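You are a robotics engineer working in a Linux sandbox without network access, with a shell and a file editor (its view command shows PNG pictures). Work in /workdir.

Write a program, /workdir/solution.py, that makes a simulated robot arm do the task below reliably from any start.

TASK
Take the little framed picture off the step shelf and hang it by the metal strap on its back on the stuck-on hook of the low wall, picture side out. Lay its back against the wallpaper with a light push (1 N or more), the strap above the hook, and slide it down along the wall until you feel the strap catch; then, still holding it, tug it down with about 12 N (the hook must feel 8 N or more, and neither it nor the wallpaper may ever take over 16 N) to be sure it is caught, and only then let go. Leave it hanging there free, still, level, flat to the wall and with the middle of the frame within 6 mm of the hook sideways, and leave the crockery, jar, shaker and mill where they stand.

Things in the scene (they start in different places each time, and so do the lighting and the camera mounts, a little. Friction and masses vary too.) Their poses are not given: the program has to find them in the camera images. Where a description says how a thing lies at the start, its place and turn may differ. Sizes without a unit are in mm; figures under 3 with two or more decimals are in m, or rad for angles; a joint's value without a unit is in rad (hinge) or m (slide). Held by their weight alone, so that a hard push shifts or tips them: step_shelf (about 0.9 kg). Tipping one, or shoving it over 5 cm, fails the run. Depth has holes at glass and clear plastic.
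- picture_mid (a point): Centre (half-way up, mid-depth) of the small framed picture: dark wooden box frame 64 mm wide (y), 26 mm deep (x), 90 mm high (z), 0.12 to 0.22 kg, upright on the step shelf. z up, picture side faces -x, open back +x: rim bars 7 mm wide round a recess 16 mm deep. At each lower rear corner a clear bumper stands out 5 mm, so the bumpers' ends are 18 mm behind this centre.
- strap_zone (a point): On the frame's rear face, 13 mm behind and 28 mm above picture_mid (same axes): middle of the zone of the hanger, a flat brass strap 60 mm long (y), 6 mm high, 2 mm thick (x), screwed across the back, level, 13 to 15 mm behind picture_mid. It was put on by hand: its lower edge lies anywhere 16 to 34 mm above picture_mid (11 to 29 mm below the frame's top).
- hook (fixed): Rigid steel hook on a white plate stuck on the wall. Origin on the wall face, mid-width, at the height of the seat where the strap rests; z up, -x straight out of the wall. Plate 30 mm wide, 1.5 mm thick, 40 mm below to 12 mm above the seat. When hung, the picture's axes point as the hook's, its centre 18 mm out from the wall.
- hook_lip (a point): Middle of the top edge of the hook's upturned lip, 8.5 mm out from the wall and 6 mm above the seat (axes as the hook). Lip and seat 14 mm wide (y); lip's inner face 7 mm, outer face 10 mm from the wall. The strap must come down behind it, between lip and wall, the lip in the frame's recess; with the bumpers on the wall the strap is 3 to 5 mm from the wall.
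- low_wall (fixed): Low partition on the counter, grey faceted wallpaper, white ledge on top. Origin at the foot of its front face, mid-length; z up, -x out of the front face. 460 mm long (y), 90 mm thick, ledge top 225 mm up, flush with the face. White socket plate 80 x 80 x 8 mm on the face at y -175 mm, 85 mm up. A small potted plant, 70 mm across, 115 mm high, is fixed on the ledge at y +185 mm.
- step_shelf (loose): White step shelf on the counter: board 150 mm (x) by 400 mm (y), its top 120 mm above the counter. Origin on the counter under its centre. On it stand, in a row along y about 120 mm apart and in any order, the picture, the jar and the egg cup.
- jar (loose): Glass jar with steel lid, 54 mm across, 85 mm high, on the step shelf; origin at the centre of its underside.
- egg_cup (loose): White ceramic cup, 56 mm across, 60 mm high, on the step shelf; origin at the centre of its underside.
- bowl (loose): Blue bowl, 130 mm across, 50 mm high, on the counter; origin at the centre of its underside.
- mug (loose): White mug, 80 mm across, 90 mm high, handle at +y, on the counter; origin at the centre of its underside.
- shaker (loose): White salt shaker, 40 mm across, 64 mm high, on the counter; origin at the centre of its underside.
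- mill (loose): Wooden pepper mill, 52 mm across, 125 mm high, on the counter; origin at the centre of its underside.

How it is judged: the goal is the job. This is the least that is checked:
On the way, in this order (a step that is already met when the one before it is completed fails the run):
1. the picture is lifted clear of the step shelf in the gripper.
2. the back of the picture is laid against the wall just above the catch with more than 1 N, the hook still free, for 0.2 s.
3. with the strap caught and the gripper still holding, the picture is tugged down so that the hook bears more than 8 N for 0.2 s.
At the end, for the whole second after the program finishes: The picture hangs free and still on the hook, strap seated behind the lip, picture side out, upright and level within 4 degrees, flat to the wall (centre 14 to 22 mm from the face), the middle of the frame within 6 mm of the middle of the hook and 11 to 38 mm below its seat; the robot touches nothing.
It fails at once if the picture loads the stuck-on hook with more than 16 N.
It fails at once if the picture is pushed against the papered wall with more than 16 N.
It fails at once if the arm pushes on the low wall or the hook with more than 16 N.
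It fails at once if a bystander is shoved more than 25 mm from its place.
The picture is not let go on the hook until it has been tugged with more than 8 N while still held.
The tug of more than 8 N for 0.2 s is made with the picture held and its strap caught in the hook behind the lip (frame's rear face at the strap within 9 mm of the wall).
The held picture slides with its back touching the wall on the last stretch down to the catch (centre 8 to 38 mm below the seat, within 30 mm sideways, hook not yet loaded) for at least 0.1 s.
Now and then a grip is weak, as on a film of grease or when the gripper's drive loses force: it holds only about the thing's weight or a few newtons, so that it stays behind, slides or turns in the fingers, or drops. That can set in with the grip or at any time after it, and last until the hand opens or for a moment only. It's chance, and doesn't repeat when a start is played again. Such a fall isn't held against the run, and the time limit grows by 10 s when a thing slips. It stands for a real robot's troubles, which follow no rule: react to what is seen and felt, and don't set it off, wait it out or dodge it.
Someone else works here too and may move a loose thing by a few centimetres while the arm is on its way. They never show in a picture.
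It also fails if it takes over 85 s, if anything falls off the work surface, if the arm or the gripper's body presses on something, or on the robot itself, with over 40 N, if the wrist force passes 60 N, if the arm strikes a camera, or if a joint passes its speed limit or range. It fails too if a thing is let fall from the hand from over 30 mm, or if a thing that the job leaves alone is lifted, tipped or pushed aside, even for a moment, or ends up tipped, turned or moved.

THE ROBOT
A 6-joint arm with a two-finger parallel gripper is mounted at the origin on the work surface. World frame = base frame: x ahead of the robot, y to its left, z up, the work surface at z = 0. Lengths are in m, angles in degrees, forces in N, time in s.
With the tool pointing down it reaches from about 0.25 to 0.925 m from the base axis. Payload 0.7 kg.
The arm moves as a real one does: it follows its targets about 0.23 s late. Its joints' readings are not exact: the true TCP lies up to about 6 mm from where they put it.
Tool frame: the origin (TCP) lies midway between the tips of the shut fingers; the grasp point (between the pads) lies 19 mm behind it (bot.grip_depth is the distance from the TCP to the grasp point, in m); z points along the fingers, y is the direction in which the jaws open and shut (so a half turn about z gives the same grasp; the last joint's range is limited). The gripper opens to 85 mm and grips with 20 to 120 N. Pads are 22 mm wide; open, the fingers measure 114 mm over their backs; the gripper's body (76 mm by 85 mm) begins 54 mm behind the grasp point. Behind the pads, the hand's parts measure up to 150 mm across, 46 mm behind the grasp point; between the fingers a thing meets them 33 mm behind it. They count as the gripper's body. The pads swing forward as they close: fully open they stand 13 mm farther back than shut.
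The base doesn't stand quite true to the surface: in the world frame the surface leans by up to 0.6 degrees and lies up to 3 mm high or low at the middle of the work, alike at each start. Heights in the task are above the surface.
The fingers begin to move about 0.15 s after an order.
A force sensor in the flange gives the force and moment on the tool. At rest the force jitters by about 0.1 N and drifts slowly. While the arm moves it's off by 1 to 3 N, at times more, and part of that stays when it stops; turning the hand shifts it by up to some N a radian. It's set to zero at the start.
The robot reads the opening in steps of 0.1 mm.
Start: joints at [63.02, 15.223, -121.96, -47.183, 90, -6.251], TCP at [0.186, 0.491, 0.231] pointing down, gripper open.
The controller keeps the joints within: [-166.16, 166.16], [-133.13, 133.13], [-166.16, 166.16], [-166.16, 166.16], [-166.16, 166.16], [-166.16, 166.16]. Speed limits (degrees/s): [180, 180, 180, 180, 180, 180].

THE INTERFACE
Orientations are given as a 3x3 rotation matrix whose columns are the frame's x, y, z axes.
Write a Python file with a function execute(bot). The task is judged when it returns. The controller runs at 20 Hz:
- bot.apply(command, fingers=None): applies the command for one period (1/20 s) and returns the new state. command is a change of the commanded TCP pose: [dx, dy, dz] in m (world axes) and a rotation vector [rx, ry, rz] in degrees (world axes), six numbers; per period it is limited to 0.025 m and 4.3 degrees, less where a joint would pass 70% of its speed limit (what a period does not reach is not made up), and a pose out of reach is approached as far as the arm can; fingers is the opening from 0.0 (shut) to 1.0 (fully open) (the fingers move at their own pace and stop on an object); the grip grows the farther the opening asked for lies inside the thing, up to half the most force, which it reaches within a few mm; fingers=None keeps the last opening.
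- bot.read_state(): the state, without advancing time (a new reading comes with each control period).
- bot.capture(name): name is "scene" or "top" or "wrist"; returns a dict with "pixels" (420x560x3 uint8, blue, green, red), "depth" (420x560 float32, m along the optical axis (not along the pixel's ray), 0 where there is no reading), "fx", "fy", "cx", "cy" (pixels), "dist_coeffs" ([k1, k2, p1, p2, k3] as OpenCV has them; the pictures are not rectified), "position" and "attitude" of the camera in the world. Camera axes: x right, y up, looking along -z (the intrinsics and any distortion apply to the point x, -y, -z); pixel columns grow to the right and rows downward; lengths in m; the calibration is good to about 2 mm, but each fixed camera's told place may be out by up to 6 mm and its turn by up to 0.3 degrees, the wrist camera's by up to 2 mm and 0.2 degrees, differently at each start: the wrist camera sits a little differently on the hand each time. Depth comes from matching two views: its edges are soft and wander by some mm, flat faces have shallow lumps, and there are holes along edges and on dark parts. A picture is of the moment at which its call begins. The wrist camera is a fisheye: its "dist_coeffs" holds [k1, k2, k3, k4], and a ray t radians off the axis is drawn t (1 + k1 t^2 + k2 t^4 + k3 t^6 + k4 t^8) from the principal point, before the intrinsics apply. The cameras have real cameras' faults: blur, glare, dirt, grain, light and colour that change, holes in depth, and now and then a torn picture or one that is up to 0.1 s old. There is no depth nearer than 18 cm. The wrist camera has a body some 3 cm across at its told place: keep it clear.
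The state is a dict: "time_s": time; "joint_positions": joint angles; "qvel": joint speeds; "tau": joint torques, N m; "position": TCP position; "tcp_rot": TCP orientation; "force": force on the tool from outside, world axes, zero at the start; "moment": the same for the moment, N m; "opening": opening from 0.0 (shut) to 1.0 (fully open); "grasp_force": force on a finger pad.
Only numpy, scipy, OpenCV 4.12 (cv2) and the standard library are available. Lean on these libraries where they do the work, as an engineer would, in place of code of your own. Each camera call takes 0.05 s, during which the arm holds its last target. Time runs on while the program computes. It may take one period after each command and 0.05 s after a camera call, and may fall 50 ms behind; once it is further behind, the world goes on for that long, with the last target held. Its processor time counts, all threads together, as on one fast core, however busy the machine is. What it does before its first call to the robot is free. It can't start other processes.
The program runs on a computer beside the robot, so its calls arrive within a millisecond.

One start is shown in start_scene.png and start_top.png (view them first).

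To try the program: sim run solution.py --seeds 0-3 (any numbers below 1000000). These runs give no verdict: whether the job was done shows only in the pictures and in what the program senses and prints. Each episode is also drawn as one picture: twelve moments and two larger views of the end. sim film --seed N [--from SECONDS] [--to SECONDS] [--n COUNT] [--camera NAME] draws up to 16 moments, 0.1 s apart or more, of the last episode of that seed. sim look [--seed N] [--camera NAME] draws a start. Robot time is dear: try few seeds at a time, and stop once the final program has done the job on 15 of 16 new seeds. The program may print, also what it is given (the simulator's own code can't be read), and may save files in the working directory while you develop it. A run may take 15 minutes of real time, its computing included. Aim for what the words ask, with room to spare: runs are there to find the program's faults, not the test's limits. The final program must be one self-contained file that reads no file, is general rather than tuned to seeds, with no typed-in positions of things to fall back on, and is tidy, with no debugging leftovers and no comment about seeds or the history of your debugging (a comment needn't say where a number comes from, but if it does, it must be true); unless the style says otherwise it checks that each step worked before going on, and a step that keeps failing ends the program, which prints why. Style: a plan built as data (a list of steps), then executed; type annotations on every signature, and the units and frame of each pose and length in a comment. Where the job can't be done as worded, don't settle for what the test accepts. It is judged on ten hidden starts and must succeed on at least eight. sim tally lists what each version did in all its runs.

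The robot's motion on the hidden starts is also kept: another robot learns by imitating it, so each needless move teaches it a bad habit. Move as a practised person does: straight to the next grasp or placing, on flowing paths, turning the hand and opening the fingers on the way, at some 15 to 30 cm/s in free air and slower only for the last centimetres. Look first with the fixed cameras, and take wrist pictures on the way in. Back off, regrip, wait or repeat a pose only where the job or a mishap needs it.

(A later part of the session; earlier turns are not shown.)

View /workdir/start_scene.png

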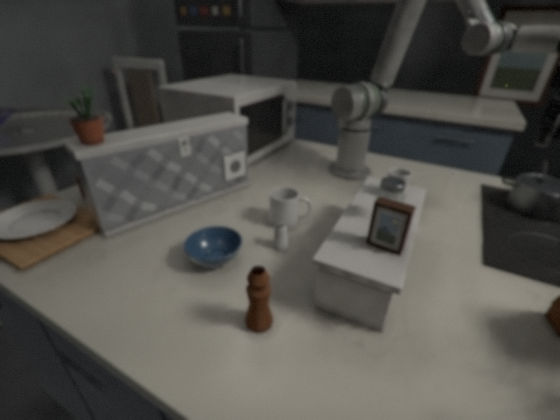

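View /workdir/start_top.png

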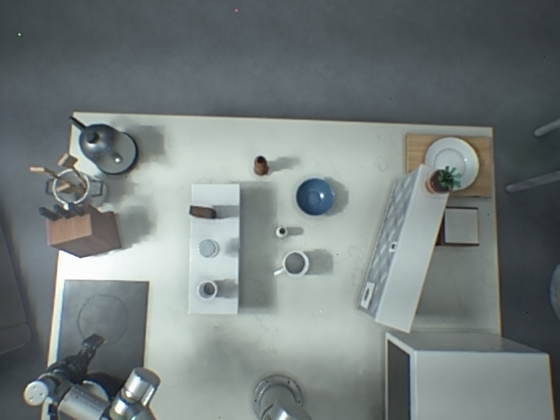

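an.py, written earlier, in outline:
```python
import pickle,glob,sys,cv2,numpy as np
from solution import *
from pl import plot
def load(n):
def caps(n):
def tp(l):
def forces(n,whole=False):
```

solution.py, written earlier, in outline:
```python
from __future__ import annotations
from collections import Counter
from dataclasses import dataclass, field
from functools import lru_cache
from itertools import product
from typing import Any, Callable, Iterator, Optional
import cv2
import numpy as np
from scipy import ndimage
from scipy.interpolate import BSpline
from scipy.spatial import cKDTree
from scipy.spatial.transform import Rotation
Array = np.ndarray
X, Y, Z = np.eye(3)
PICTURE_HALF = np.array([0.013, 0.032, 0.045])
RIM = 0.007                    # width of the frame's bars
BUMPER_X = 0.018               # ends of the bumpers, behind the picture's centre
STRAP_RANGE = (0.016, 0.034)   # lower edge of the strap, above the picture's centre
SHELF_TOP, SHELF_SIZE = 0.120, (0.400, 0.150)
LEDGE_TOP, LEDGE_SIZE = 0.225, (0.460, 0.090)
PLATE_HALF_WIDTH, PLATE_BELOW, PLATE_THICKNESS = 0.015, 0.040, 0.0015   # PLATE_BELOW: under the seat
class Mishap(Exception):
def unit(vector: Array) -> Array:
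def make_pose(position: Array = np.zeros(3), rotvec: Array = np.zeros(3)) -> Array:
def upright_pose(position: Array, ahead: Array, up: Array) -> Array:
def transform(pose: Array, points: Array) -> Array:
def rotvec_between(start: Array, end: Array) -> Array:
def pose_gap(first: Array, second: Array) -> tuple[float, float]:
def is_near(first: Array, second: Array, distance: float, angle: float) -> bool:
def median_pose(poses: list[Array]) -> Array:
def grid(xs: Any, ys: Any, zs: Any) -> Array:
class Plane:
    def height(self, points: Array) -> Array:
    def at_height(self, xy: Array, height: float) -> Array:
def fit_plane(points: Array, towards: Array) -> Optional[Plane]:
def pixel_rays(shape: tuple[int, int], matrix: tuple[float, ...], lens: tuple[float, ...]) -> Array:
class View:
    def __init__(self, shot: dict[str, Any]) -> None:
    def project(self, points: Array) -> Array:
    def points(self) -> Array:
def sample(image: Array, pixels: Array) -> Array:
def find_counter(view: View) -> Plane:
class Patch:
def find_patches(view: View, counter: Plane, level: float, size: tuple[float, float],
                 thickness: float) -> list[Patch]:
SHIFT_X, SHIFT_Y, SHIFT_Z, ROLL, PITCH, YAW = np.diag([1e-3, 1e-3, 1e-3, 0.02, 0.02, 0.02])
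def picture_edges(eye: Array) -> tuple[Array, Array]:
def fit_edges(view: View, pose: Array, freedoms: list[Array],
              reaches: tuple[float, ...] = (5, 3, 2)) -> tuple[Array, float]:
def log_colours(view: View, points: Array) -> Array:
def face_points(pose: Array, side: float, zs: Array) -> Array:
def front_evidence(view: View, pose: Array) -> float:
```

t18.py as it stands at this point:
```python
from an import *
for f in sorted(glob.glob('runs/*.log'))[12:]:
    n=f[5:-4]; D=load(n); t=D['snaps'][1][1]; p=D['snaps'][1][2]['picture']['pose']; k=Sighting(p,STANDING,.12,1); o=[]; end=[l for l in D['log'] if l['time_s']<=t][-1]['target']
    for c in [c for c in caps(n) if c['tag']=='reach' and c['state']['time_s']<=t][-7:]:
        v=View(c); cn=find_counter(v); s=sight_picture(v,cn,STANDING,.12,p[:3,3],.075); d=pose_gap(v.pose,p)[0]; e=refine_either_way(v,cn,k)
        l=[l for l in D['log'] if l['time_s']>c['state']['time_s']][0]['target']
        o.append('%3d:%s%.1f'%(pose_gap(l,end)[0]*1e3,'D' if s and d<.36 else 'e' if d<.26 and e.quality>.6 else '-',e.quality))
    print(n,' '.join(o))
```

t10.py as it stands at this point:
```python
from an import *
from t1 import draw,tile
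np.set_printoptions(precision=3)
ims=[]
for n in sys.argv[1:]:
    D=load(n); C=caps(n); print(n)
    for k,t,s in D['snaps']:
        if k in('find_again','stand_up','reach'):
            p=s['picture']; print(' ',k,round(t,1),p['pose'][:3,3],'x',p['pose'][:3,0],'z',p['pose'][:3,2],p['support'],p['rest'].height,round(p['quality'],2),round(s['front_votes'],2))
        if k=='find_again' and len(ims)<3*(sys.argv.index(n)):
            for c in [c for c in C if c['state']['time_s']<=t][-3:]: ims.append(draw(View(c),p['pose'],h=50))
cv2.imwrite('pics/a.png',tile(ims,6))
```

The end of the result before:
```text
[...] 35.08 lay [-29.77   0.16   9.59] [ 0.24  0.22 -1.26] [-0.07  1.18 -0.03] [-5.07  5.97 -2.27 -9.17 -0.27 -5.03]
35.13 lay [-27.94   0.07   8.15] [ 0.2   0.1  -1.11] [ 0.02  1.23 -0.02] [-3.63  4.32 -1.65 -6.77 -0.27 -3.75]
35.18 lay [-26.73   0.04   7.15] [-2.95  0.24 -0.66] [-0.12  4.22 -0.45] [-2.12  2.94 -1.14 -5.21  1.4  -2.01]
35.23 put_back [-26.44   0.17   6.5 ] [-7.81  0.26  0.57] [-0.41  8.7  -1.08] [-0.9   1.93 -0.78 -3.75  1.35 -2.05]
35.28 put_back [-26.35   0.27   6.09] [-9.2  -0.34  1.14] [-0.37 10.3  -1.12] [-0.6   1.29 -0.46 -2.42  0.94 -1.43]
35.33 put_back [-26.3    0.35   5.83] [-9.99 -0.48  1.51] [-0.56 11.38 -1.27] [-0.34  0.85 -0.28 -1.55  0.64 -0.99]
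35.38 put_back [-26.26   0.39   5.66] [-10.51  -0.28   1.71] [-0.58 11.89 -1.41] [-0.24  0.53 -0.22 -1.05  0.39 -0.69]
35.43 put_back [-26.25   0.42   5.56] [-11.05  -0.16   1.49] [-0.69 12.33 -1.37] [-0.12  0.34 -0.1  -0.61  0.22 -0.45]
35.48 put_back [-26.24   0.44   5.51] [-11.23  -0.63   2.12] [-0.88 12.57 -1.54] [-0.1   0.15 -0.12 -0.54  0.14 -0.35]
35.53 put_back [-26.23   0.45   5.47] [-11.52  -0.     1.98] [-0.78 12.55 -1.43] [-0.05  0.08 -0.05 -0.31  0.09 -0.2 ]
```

```bash
cd /workdir && cat > t21.py <<'EOF'
import pickle,glob,os,cv2,numpy as np, solution as S
from an import caps
np.set_printoptions(precision=3,suppress=True,linewidth=200)
out={}
for f in sorted(glob.glob('runs/*.log'),key=os.path.getmtime):
    n=f[5:-4]
    if n[-6:] in [k[-6:] for k in out]: continue
    try: C=pickle.load(open(f[:-4]+'.c0','rb'))
    except Exception as e: continue
    for c in C[:3]: c['depth']=c['depth'].astype(np.float32)*1e-4
    top=next(c for c in C if c['name']=='top'); sc=next(c for c in C if c['name']=='scene')
    out[n]=(top,sc)
pickle.dump(out,open('firsts.pkl','wb')); print(len(out))
EOF
python3 t21.py; cat > t22.py <<'EOF'
import pickle,cv2,numpy as np, solution as S
np.set_printoptions(precision=3,suppress=True,linewidth=200)
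D=pickle.load(open('firsts.pkl','rb')); ims=[]
class A:
    def __init__(s,t,c): s.d={'top':t,'scene':c}
    def look(s,n): return S.View(s.d[n])
for i,(n,(t,c)) in enumerate(D.items()):
    j=S.Job(A(t,c)); S.survey(j); v=S.View(c)
    im,clear=S.face_image(v,j.wall,-S.PLATE_THICKNESS); h,con=S.find_hook(im)
    print(i,n,h,round(con,3))
    g=cv2.cvtColor(np.clip((im-np.median(im))*250+120,0,255).astype(np.uint8),cv2.COLOR_GRAY2BGR)
    cv2.circle(g,(int((h[1]+.22)/.002),int((h[2]-.02)/.002)),2,(0,0,255),-1)
    g=cv2.resize(g[::-1],None,fx=1.4,fy=1.4); cv2.putText(g,str(i),(3,14),0,.5,(0,255,255)); ims.append(g)
while len(ims)%5: ims.append(ims[0]*0)
cv2.imwrite('pics/a.png',np.vstack([np.hstack(ims[i:i+5]) for i in range(0,len(ims),5)]))
EOF
python3 t22.py
```

View /workdir/pics/a.png

```text
41
0 22539_682247 [ 0.    -0.003  0.191] 0.12
1 22539_428242 [0.    0.006 0.196] 0.145
2 22542_610140 [0.    0.032 0.195] 0.119
3 22543_541406 [0.    0.013 0.189] 0.143
4 22678_545355 [ 0.   -0.    0.19] 0.179
5 22678_814095 [0.    0.018 0.194] 0.154
6 22679_417154 [0.    0.027 0.186] 0.136
7 22682_453119 [ 0.    -0.01   0.196] 0.166
8 22721_806166 [ 0.    -0.032  0.194] 0.196
9 22723_741327 [ 0.    -0.003  0.191] 0.133
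10 22724_541238 [0.    0.031 0.197] 0.104
11 22727_507163 [0.    0.049 0.186] 0.125
12 23005_511284 [ 0.    -0.032  0.193] 0.188
13 23006_748241 [0.    0.008 0.194] 0.16
14 23007_621330 [ 0.    -0.021  0.194] 0.162
15 23007_788213 [0.    0.031 0.193] 0.142
16 23131_532030 [ 0.    -0.037  0.197] 0.138
17 23136_816363 [0.    0.006 0.19 ] 0.13
18 23291_642071 [0.    0.007 0.193] 0.191
19 23303_761413 [ 0.    -0.038  0.187] 0.182
20 23316_754407 [0.    0.153 0.112] 0.074
21 23338_767164 [0.    0.015 0.196] 0.15
22 23576_480123 [0.    0.037 0.195] 0.093
23 23579_661275 [0.   0.03 0.19] 0.109
24 23580_656442 [0.    0.014 0.195] 0.142
25 23657_513093 [ 0.    -0.025  0.198] 0.122
26 23773_803370 [0.    0.017 0.193] 0.16
27 23810_532413 [0.    0.024 0.188] 0.103
28 23883_755176 [ 0.    -0.011  0.196] 0.141
29 23944_794081 [ 0.    -0.037  0.191] 0.155
30 24050_739191 [ 0.    -0.01   0.194] 0.167
31 24051_685217 [0.    0.047 0.198] 0.094
32 24053_555365 [ 0.    -0.047  0.186] 0.15
33 24089_546334 [0.    0.029 0.197] 0.154
34 24094_704150 [ 0.    -0.04   0.192] 0.107
35 24098_718367 [0.    0.005 0.192] 0.184
36 24115_586070 [0.    0.039 0.191] 0.128
37 24129_527382 [ 0.    -0.007  0.198] 0.16
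38 24346_434150 [ 0.    -0.007  0.192] 0.185
39 24467_590276 [ 0.    -0.15   0.129] 0.108
40 24571_545414 [0.    0.048 0.195] 0.091
```

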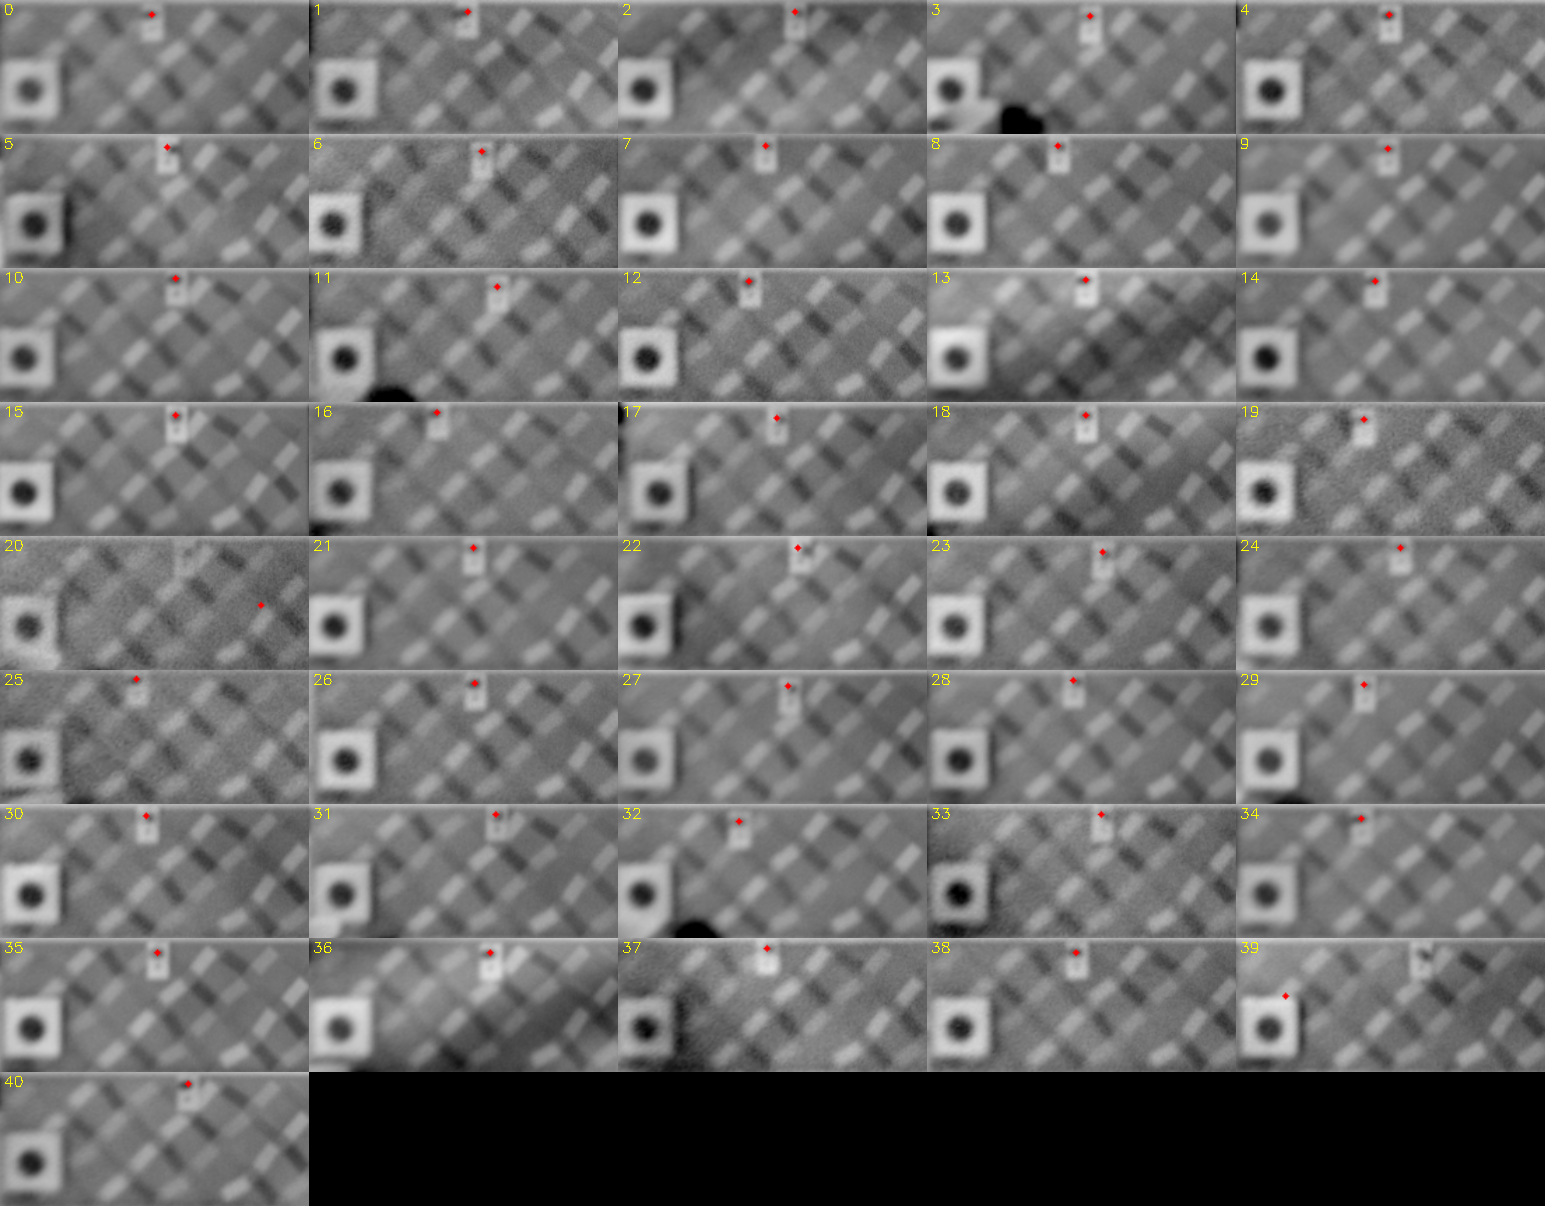

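```bash
cd /workdir && cat > t23.py <<'EOF'
import pickle,cv2,numpy as np, solution as S
from an import caps, load
D=pickle.load(open('firsts.pkl','rb')); rows=[]
class A:
    def __init__(s,t,c): s.d={'top':t,'scene':c}
    def look(s,n): return S.View(s.d[n])
def col(v,wall):
    px=v.project(S.transform(wall,S.grid([-.0015],np.arange(-.1,.1,.001),np.arange(.23,.12,-.001))[:,:,0])); im=S.sample(v.colour,px)
    return np.clip((np.log(im+5)-np.log(np.median(im)+5))*250+120,0,255).astype(np.uint8)
for i,(n,(t,c)) in enumerate(D.items()):
    if i not in (20,39,40,31,22,34,27,10,38,33): continue
    j=S.Job(A(t,c)); S.survey(j); row=[col(S.View(c),j.wall)]
    C=[c for c in caps(n) if c['tag']=='carry' and c['name']=='wrist']
    k=[q for q,c in enumerate(C) if q+1==len(C) or C[q+1]['state']['time_s']-c['state']['time_s']>1][0]
    if k<8: k=len(C)-1
    for c in C[max(k-6,0):k+1]:
        v=S.View(c); w=S.fit_wall(v,S.find_counter(v),j.wall)
        row.append(col(v,w if w is not None else j.wall))
    while len(row)<8: row.append(row[0]*0)
    r=np.hstack(row); cv2.putText(r,str(i),(3,14),0,.5,(0,255,255)); rows.append(r)
cv2.imwrite('pics/a.png',np.vstack(rows))
EOF
python3 t23.py
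```

View /workdir/pics/a.png

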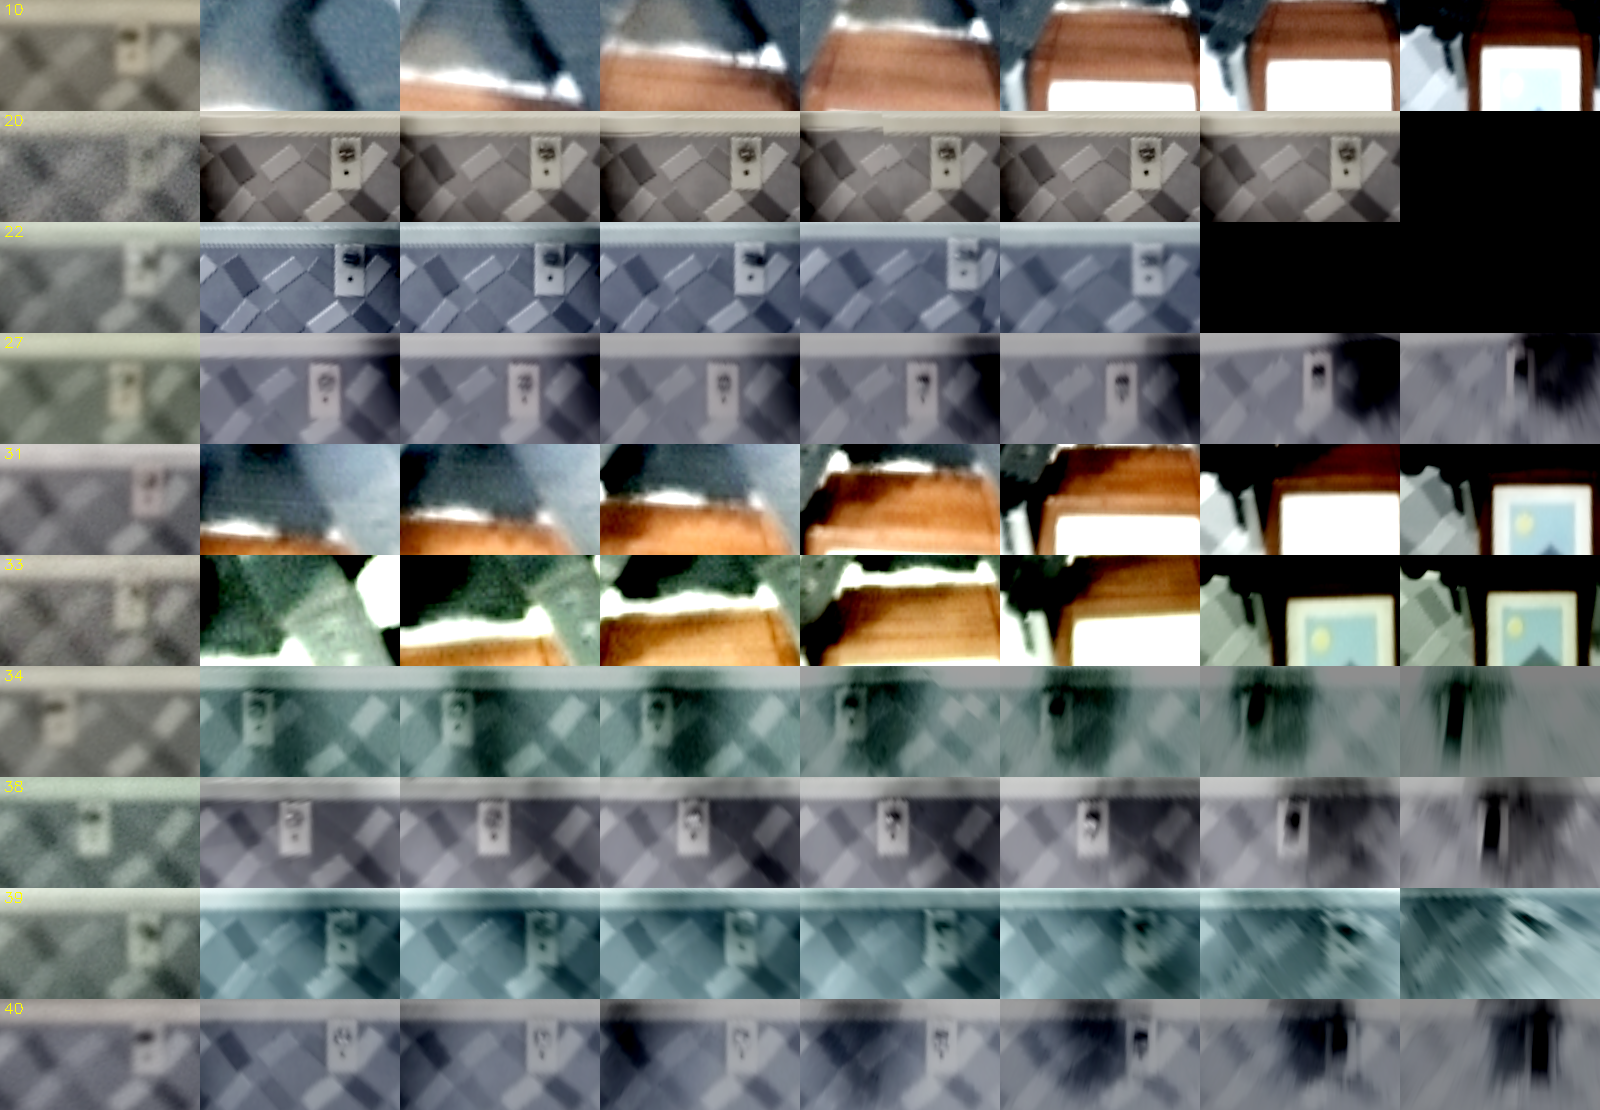

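```bash
cd /workdir && cat > t24.py <<'EOF'
import pickle,cv2,numpy as np, solution as S
np.set_printoptions(precision=2,suppress=True,linewidth=220)
D=pickle.load(open('firsts.pkl','rb')); F=[]
class A:
    def __init__(s,t,c): s.d={'top':t,'scene':c}
    def look(s,n): return S.View(s.d[n])
for i,(n,(t,c)) in enumerate(D.items()):
    j=S.Job(A(t,c)); S.survey(j); v=S.View(c)
    px=v.project(S.transform(j.wall,S.grid([-.0015],S.FACE_Y,S.FACE_Z)[:,:,0])); F.append((np.log(S.sample(v.colour,px)+5),j.hook_on_wall,n))
pickle.dump(F,open('faces.pkl','wb'))
ims=[]
for i,(L,h,n) in enumerate(F):
    im=cv2.GaussianBlur(L[...,2]-L[...,0],(0,0),1.5)
    g=cv2.cvtColor(np.clip((im-np.median(im))*1500+100,0,255).astype(np.uint8),cv2.COLOR_GRAY2BGR)
    g=cv2.resize(g[::-1],None,fx=1.4,fy=1.4); cv2.putText(g,str(i),(3,14),0,.5,(0,255,255)); ims.append(g)
while len(ims)%5: ims.append(ims[0]*0)
cv2.imwrite('pics/a.png',np.vstack([np.hstack(ims[i:i+5]) for i in range(0,len(ims),5)]))
EOF
python3 t24.py
```

View /workdir/pics/a.png

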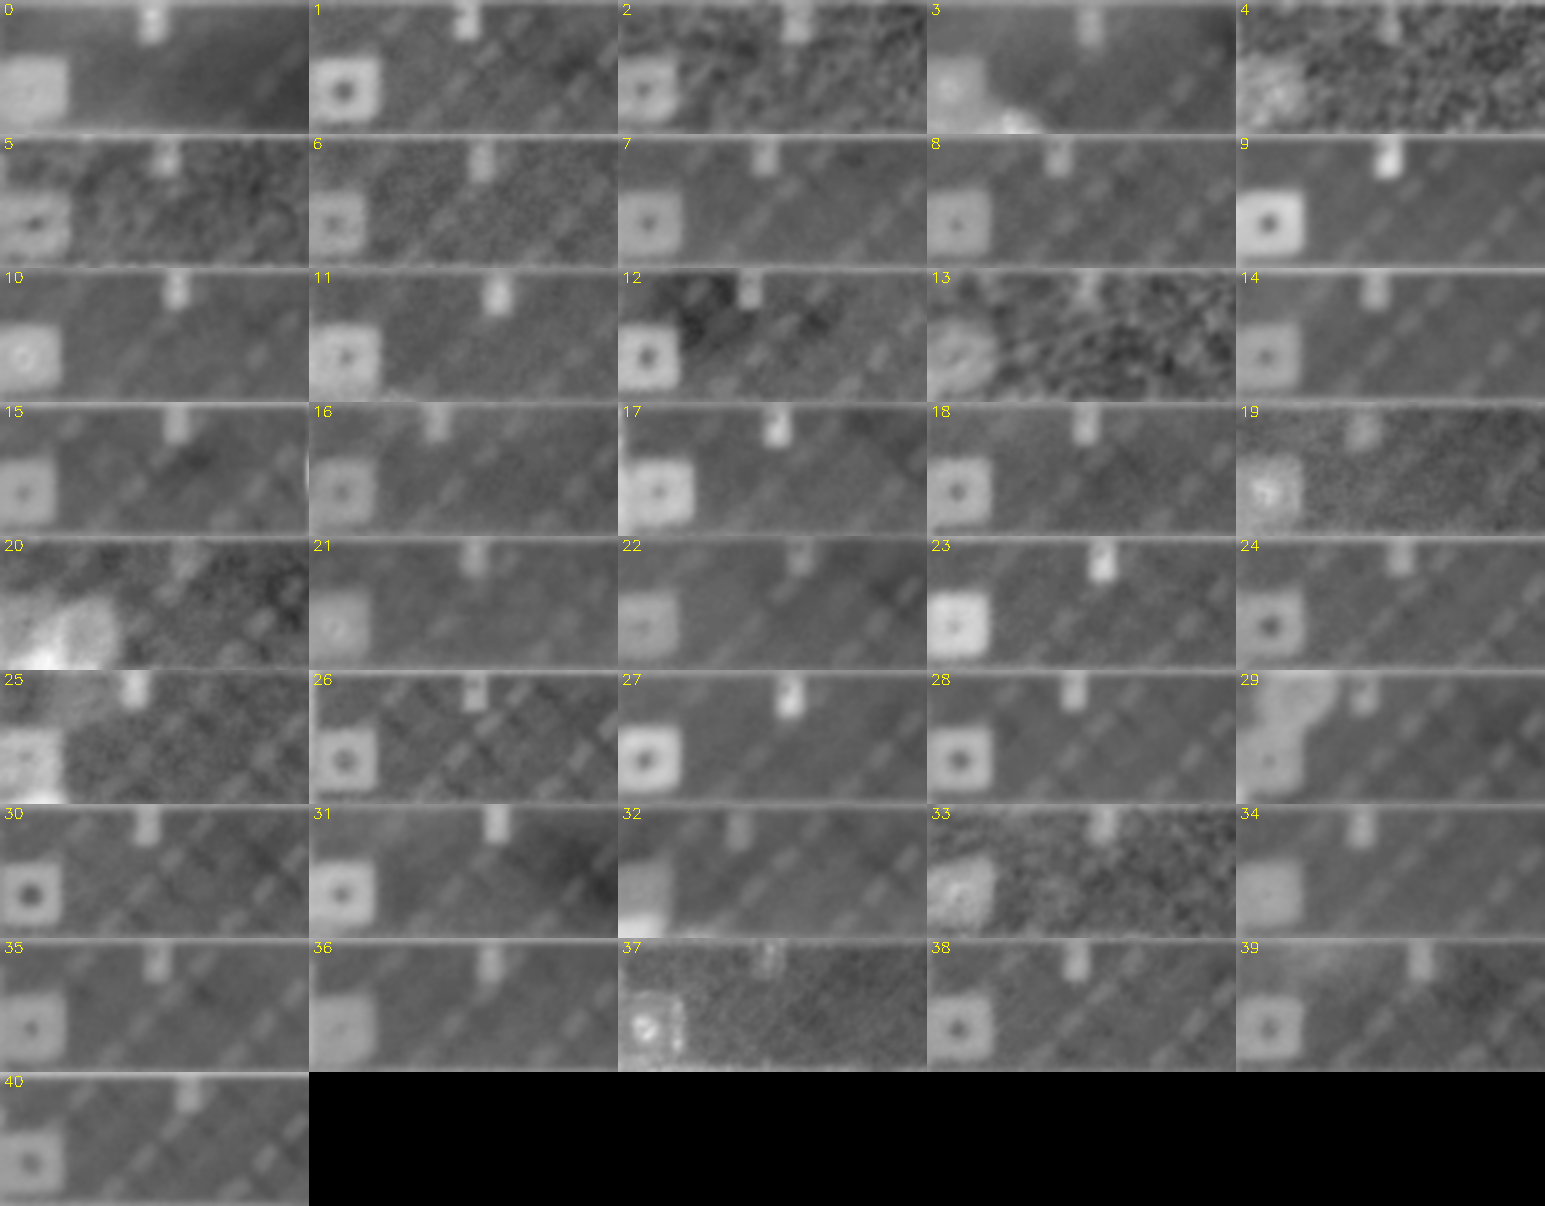

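```bash
cd /workdir && cat > t25.py <<'EOF'
import pickle,cv2,numpy as np, solution as S
from solution import *
np.set_printoptions(precision=2,suppress=True,linewidth=220)
F=pickle.load(open('faces.pkl','rb'))
def score(image,w=0.0035):
    def strip(y,half_y,z_low,z_high):
        ys, zs = np.arange(-16, 17) * CELL, np.arange(-26, 27) * CELL
        kernel = np.outer((zs >= z_low) & (zs <= z_high), np.abs(ys - y) <= half_y).astype(np.float32)
        return cv2.filter2D(image, -1, kernel / kernel.sum(), borderType=cv2.BORDER_REPLICATE)
    edge, low = PLATE_HALF_WIDTH, -PLATE_BELOW
    sides = [strip(sign * (edge - 0.004), 0.0035, low + 0.003, -0.007)- strip(sign * (edge + 0.004), 0.0035, low + 0.003, -0.007) for sign in (-1, 1)]
    bottom = (strip(0, edge - 0.002, low + 0.001, low + 0.007)- strip(0, edge - 0.002, low - 0.007, low - 0.001))
    return np.cbrt(np.prod(np.clip([*sides, bottom], 0, None), axis=0))
true={20:(.046,.194),39:(.044,.193)}
for zmin,ymax in ((.1,.3),(.16,.12)):
  for k in (0,1,2,3,4,6):
    R=[];E=[];C=[]
    for i,(L,h,n) in enumerate(F):
        y,z=true.get(i,h[1:]); s=score((L.mean(2)+k*(L[...,2]-L[...,0])).astype(np.float32))
        s[FACE_Z<zmin]=0; s[:,np.abs(FACE_Y)>ymax]=0
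        near=(np.abs(FACE_Z-z)<.012)[:,None]&(np.abs(FACE_Y-y)<.008)[None]; far=~((np.abs(FACE_Z-z)<.03)[:,None]&(np.abs(FACE_Y-y)<.012)[None])
        r,c,v=find_peak(s*near); R.append(v/s[far].max()); C.append(v); E.append((FACE_Y[0]+c*CELL-y,FACE_Z[0]+r*CELL-z))
    R=np.array(R);E=np.array(E)*1e3; o=np.argsort(R)[:5]
    print(zmin,k,'ratio',R[o],o,'med',np.median(R).round(2),'minC',min(C).__round__(3),'dev mean',E.mean(0),'sd',E.std(0),'max',abs(E).max(0))
EOF
python3 t25.py
```

```text
0.1 0 ratio [0.88 0.92 1.04 1.07 1.14] [20 39 22 40 31] med 1.61 minC 0.065 dev mean [-0.14 -0.17] sd [0.65 0.79] max [3.92 4.63]
0.1 1 ratio [0.96 1.05 1.14 1.2  1.35] [20 39 22 40 34] med 1.75 minC 0.079 dev mean [-0.11 -0.26] sd [0.62 0.75] max [3.7  4.51]
0.1 2 ratio [1.02 1.19 1.22 1.3  1.44] [20 39 22 40 34] med 1.86 minC 0.092 dev mean [-0.1  -0.34] sd [0.65 0.73] max [3.57 4.47]
0.1 3 ratio [1.06 1.28 1.33 1.39 1.51] [20 22 39 40 34] med 1.9 minC 0.105 dev mean [-0.08 -0.42] sd [0.66 0.73] max [3.48 4.45]
0.1 4 ratio [1.1  1.34 1.46 1.47 1.53] [20 22 39 40 36] med 1.99 minC 0.118 dev mean [-0.07 -0.51] sd [0.68 0.73] max [3.41 4.46]
0.1 6 ratio [1.12 1.43 1.56 1.57 1.66] [20 22 36 40 39] med 2.13 minC 0.144 dev mean [-0.08 -0.66] sd [0.75 0.79] max [3.33 4.48]
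0.16 0 ratio [1.08 1.15 1.26 1.26 1.3 ] [20 40 31 34 22] med 1.83 minC 0.065 dev mean [-0.14 -0.17] sd [0.65 0.79] max [3.92 4.63]
0.16 1 ratio [1.19 1.27 1.35 1.43 1.54] [20 40 34 22 31] med 1.96 minC 0.079 dev mean [-0.11 -0.26] sd [0.62 0.75] max [3.7  4.51]
0.16 2 ratio [1.24 1.37 1.44 1.54 1.66] [20 40 34 22 10] med 2.08 minC 0.092 dev mean [-0.1  -0.34] sd [0.65 0.73] max [3.57 4.47]
0.16 3 ratio [1.26 1.47 1.51 1.63 1.73] [20 40 34 22 10] med 2.22 minC 0.105 dev mean [-0.08 -0.42] sd [0.66 0.73] max [3.48 4.45]
0.16 4 ratio [1.29 1.56 1.57 1.7  1.71] [20 40 34 22 37] med 2.25 minC 0.118 dev mean [-0.07 -0.51] sd [0.68 0.73] max [3.41 4.46]
0.16 6 ratio [1.32 1.67 1.68 1.71 1.82] [20 37 34 40 22] med 2.44 minC 0.144 dev mean [-0.08 -0.66] sd [0.75 0.79] max [3.33 4.48]
```

```bash
cd /workdir && cat > t26.py <<'EOF'
import pickle,cv2,numpy as np, solution as S
from solution import *
from an import caps
np.set_printoptions(precision=1,suppress=True,linewidth=220)
exec(open('t25.py').read().split("F=pickle")[1].split("true=")[0].split("\n",1)[1])
D=pickle.load(open('firsts.pkl','rb'))
class A:
    def __init__(s,t,c): s.d={'top':t,'scene':c}
    def look(s,n): return S.View(s.d[n])
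def sc(v,wall):
    px=v.project(transform(wall,grid([-.0015],FACE_Y,FACE_Z)[:,:,0])); L=np.log(sample(v.colour,px)+5)
    s=score((L.mean(2)+4*(L[...,2]-L[...,0])).astype(np.float32)); s[FACE_Z<.15]=0; s[:,np.abs(FACE_Y)>.12]=0
    return s
def pk(s):
    r,c,v=find_peak(s); return np.array([FACE_Y[0]+c*CELL,FACE_Z[0]+r*CELL])*1e3,v
for i,(n,(t,c)) in enumerate(D.items()):
    j=S.Job(A(t,c)); S.survey(j); s0=sc(View(c),j.wall); p0,v0=pk(s0); tot=s0.copy(); out=[]
    C=[c for c in caps(n) if c['tag']=='carry' and c['name']=='wrist'][:25]
    for c in C:
        v=View(c); w=fit_wall(v,find_counter(v),j.wall)
        if w is None: continue
        im,clear=face_image(v,w); off,ag=match_wallpaper(wallpaper_pattern(im,clear),j.wallpaper)
        if clear.mean()<.15 or ag<.5: continue
        w=w@make_pose(Y*off); clear=face_image(v,w)[1]
        cl=cv2.boxFilter(clear.astype(np.float32),-1,(25,25),anchor=(12,23))
        s=sc(v,w)*(cl>.6); p,val=pk(s)
        d=np.linalg.norm(v.pose[:3,3]-transform(w,np.array([0,p0[0]/1e3,.19])))
        if val>0.01: out.append(f'{d*100:.0f}:{(p-p0).round(0)}{val:.2f}')
        tot+=s
    print(i,p0,'%.2f'%v0,'sum',pk(tot)[0]-p0,' '.join(out[-8:]))
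EOF
python3 t26.py
```

```text
0 [ -2.7 191.2] 0.20 sum [-108.    -5.8] 24:[-108.   -6.]0.18
1 [  5.8 195.5] 0.25 sum [-1.1  1.6] 42:[-1.  2.]0.44 42:[-0.  2.]0.40 39:[-1.  2.]0.37 37:[-1.  2.]0.36 34:[-1.  2.]0.36 32:[-1.  2.]0.36 29:[-2.  2.]0.34 25:[-2.  1.]0.26
2 [ 32.6 193.7] 0.19 sum [ 0.3 -1.5] 54:[-16.   9.]0.12 51:[-64.  12.]0.08 46:[-148.   11.]0.20 43:[ -3. -24.]0.03 41:[ -2. -24.]0.05 38:[0. 0.]0.10 36:[-0.  1.]0.11 34:[-0.  1.]0.07
3 [ 12.6 189. ] 0.20 sum [-0.3  1.4] 57:[0. 2.]0.29 51:[-0.  1.]0.31 45:[-0.  2.]0.27 40:[-0.  1.]0.28 37:[-1.  1.]0.28 34:[-0.  2.]0.25 31:[-0.  1.]0.27 27:[-1.  1.]0.21
4 [ -0.5 189.5] 0.26 sum [0.4 2.6] 59:[1. 2.]0.31 61:[0. 2.]0.27 60:[-0.  7.]0.28 57:[0. 2.]0.29 52:[76. 12.]0.11 48:[87. 18.]0.15 26:[113. -25.]0.10 22:[-106.   -6.]0.10
5 [ 18.2 193.5] 0.22 sum [0.4 2.3] 53:[0. 1.]0.44 47:[1. 1.]0.42 43:[1. 1.]0.41 36:[0. 1.]0.40 33:[0. 1.]0.38 30:[1. 2.]0.32 26:[0. 1.]0.28 22:[-120.    7.]0.11
6 [ 26.5 185.1] 0.20 sum [-145.5    5.4] 24:[-145.    5.]0.14
7 [ -9.9 194.9] 0.23 sum [0.1 0. ] 43:[-1.  4.]0.33 40:[ 1. -1.]0.33 37:[ 1. -0.]0.33 35:[ 0. -0.]0.33 33:[ 0. -0.]0.32 30:[ 0. -0.]0.31 27:[-0. -1.]0.29 23:[ 0. -1.]0.17
8 [-32.4 193.7] 0.26 sum [ 0.4 -0.6] 47:[ 1. -0.]0.34 44:[ 1. -0.]0.36 40:[ 1. -0.]0.36 36:[1. 1.]0.35 33:[-0. -0.]0.37 30:[-0.  0.]0.39 26:[ 0. -0.]0.37 22:[ 0. -2.]0.22
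9 [ -2.7 190.4] 0.26 sum [-0.5 -2.3] 40:[-0. -3.]0.30 40:[-1.  1.]0.36 39:[-1.  1.]0.35 38:[2. 1.]0.44 37:[  3. -22.]0.13 35:[115. -30.]0.08 30:[114. -30.]0.09 25:[114. -32.]0.07
10 [ 31.1 196.9] 0.18 sum [-149.9   -7.8] 29:[-128.  -26.]0.09 24:[-149.    9.]0.11
11 [ 49.6 185.3] 0.21 sum [-1.4  1.3] 38:[-69.  24.]0.30 36:[-1.  1.]0.31 34:[-0.  4.]0.27 32:[-1.  0.]0.24 31:[-1.  1.]0.21 29:[-1.  1.]0.19 26:[-1.  0.]0.17 23:[-2.  0.]0.14
12 [-32.1 193. ] 0.30 sum [0.5 3.5] 42:[ 53. -33.]0.13 43:[0. 5.]0.43 44:[1. 5.]0.39 40:[1. 4.]0.37 36:[0. 3.]0.36 33:[0. 2.]0.35 30:[0. 1.]0.36 23:[1. 2.]0.21
13 [  7.5 194.1] 0.21 sum [ 2.4 -0.2] 62:[0. 2.]0.30 58:[-0.  7.]0.31 54:[-0.  1.]0.31 51:[ 3. -1.]0.38 47:[73. -7.]0.11 44:[110. -39.]0.09 27:[106. -30.]0.12 23:[-113.    3.]0.12
14 [-21.1 193.5] 0.23 sum [0. 0.] 26:[133. -36.]0.08 23:[96. -2.]0.13
15 [ 31.2 192.4] 0.22 sum [-149.3    1.9] 26:[-149.    1.]0.10 22:[-147.   14.]0.12
16 [-36.7 196.4] 0.20 sum [-1.1  0.3] 37:[-1.  0.]0.47 39:[-2.  0.]0.45 38:[8. 4.]0.31 37:[ -1. -17.]0.20 35:[108.   4.]0.14 32:[ 81. -29.]0.15 27:[101. -11.]0.20 23:[96. -3.]0.19
17 [  7. 189.] 0.23 sum [-0.6  1.4] 38:[72. 12.]0.29 36:[ 24. -36.]0.18 35:[-1.  1.]0.25 33:[-1.  1.]0.25 32:[-1.  5.]0.25 31:[-1.  1.]0.25 29:[-1.  1.]0.21 28:[-1.  1.]0.20
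18 [  6.8 192.3] 0.27 sum [-1.4  1. ] 38:[-3.  1.]0.37 38:[-1.  1.]0.38 37:[7. 1.]0.12 36:[-1.  1.]0.33 35:[ 22. -30.]0.20 31:[101. -32.]0.08 27:[101. -34.]0.07 23:[-117.   -5.]0.13
19 [-38.  186.5] 0.22 sum [-0.1  1.9] 50:[2. 4.]0.42 46:[ 58. -25.]0.18 43:[120.  -4.]0.10 40:[147. -25.]0.15 36:[141. -29.]0.10 31:[142. -24.]0.13 27:[145. -26.]0.08 23:[145. -26.]0.08
20 [ 42.6 189.5] 0.12 sum [-21.1 -36.1] 37:[-22. -34.]0.10 37:[-22. -29.]0.12 37:[-21. -36.]0.10 38:[-22. -31.]0.12 37:[-21. -36.]0.10 37:[-23. -30.]0.12
21 [ 14.6 195.6] 0.20 sum [0.1 7.9] 63:[ 80. -32.]0.10 58:[ 2. 10.]0.31 54:[0. 9.]0.35 50:[-0.  0.]0.34 47:[0. 1.]0.33 43:[-3. 10.]0.34 41:[0. 1.]0.34 29:[-133.  -12.]0.12
22 [ 38.5 195.8] 0.15 sum [0.  0.7] 41:[-155.    8.]0.13 43:[-24. -30.]0.12 42:[0. 1.]0.28
23 [ 30.1 189.2] 0.22 sum [0.4 2.3] 52:[ -9. -36.]0.11 52:[ -0. -20.]0.20 54:[0. 3.]0.25 53:[1. 3.]0.29 49:[0. 2.]0.29 44:[0. 3.]0.25
24 [ 14.4 195.7] 0.21 sum [58.4  6.4] 46:[-119.    7.]0.07 44:[58. -5.]0.08 43:[57. -6.]0.08 40:[58.  8.]0.24 38:[103. -36.]0.04 35:[-1. -1.]0.09
25 [-25.7 197.9] 0.21 sum [0.3 1. ] 52:[1. 0.]0.28 52:[1. 1.]0.27 48:[-1.  6.]0.28 43:[1. 1.]0.19 39:[1. 1.]0.23 35:[0. 1.]0.20 29:[ 0. -0.]0.19 25:[ 0. -1.]0.14
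26 [ 17.2 192.7] 0.27 sum [100.4 -29.5] 58:[101. -30.]0.12 60:[ 97. -23.]0.09 59:[101. -39.]0.08 31:[-137.  -21.]0.06 26:[-114.   -1.]0.09 22:[-111.   13.]0.10
27 [ 24.4 187.3] 0.20 sum [ 0.1 -0.3] 41:[ 0. -0.]0.24 39:[ 0. -0.]0.23 37:[-0. -0.]0.23 35:[-0. -0.]0.24 34:[ 0. -1.]0.23 32:[-0. -0.]0.18 30:[-0. -1.]0.18 27:[  1. -13.]0.17
28 [-11.2 196.1] 0.23 sum [0.3 2. ] 62:[1. 1.]0.20 57:[1. 2.]0.25 52:[0. 2.]0.26 46:[0. 2.]0.27 41:[2. 2.]0.28 36:[0. 3.]0.15 33:[0. 2.]0.14 29:[0. 3.]0.16
29 [-36.8 190.4] 0.21 sum [-0.7  0.7] 37:[-1.  1.]0.41 37:[-1.  1.]0.38 36:[-1.  0.]0.37 35:[21. -5.]0.24 33:[105.  12.]0.21 29:[104.  11.]0.24 26:[98. -7.]0.18 22:[98. -3.]0.27
30 [-10.  193.8] 0.25 sum [0.2 1.2] 47:[1. 2.]0.35 44:[1. 2.]0.33 40:[1. 1.]0.30 37:[0. 1.]0.26 34:[0. 2.]0.28 31:[-0.  2.]0.29 29:[-0.  1.]0.29 25:[-0.  1.]0.28
31 [ 47. 198.] 0.20 sum [-150.     1.2] 29:[-150.    1.]0.11 25:[-154.    6.]0.11
32 [-47.  185.9] 0.20 sum [-0.1  1.9] 44:[-0.  1.]0.34 46:[-0.  1.]0.33 47:[1. 8.]0.33 45:[-1.  2.]0.29 43:[106.  16.]0.09 40:[104.  20.]0.10 37:[159. -25.]0.02 33:[150. -24.]0.02
33 [ 29.5 197.5] 0.21 sum [ 79.3 -32.5] 72:[39.  3.]0.25 72:[55.  5.]0.25 73:[ 81. -22.]0.11 72:[ 87. -36.]0.08 62:[-79. -34.]0.05 32:[-138.  -12.]0.13 27:[-135.    4.]0.09 23:[-136.    4.]0.10
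34 [-40.3 191.2] 0.17 sum [0.8 0. ] 50:[ 63. -34.]0.23 45:[1. 1.]0.28 42:[-0. -0.]0.26 39:[-0. -0.]0.29 36:[-0. -0.]0.29 34:[-1. -0.]0.25 27:[-1.  0.]0.12 23:[ 68. -25.]0.07
35 [  4.6 191. ] 0.24 sum [0.2 2.4] 39:[1. 1.]0.21 38:[1. 1.]0.22 36:[0. 1.]0.23 34:[2. 1.]0.27 32:[0. 1.]0.26 30:[-2.  9.]0.25 28:[-0.  1.]0.21 25:[0. 1.]0.14
36 [ 38.8 190.3] 0.19 sum [-0.1  0.6] 41:[0. 0.]0.25 38:[-0.  1.]0.26 37:[0. 1.]0.28 35:[-0.  2.]0.27 32:[-0.  1.]0.28 29:[-0.  1.]0.27 26:[ -1. -19.]0.19 23:[21.  9.]0.17
37 [ -7.9 196.8] 0.17 sum [1.3 0.9] 49:[2. 2.]0.27 49:[2. 1.]0.22 45:[1. 1.]0.21 41:[1. 1.]0.21 39:[1. 1.]0.21 36:[1. 1.]0.17 32:[1. 0.]0.15 29:[ 1. -2.]0.12
38 [ -6.5 191.4] 0.27 sum [-0.1  1.2] 52:[1. 1.]0.29 47:[1. 5.]0.30 43:[0. 1.]0.30 38:[-0.  1.]0.29 35:[-0.  1.]0.28 32:[-0.  1.]0.26 28:[-0.  0.]0.24 24:[-1. -1.]0.16
39 [ 42.4 191.7] 0.17 sum [-0.2  2.3] 43:[0. 4.]0.30 39:[3. 2.]0.27 37:[-0.  0.]0.25 34:[-1.  1.]0.25 32:[-1.  2.]0.23 29:[-1.  1.]0.18 27:[-18. -34.]0.07 41:[-19. -36.]0.11
40 [ 48.3 194.6] 0.16 sum [0.3 2. ] 50:[0. 2.]0.20 46:[-8. 12.]0.13 41:[-0.  2.]0.19 38:[0. 1.]0.17 35:[ 0. -0.]0.15 31:[ 0. -0.]0.14 27:[21.  7.]0.13 24:[22.  6.]0.13
```

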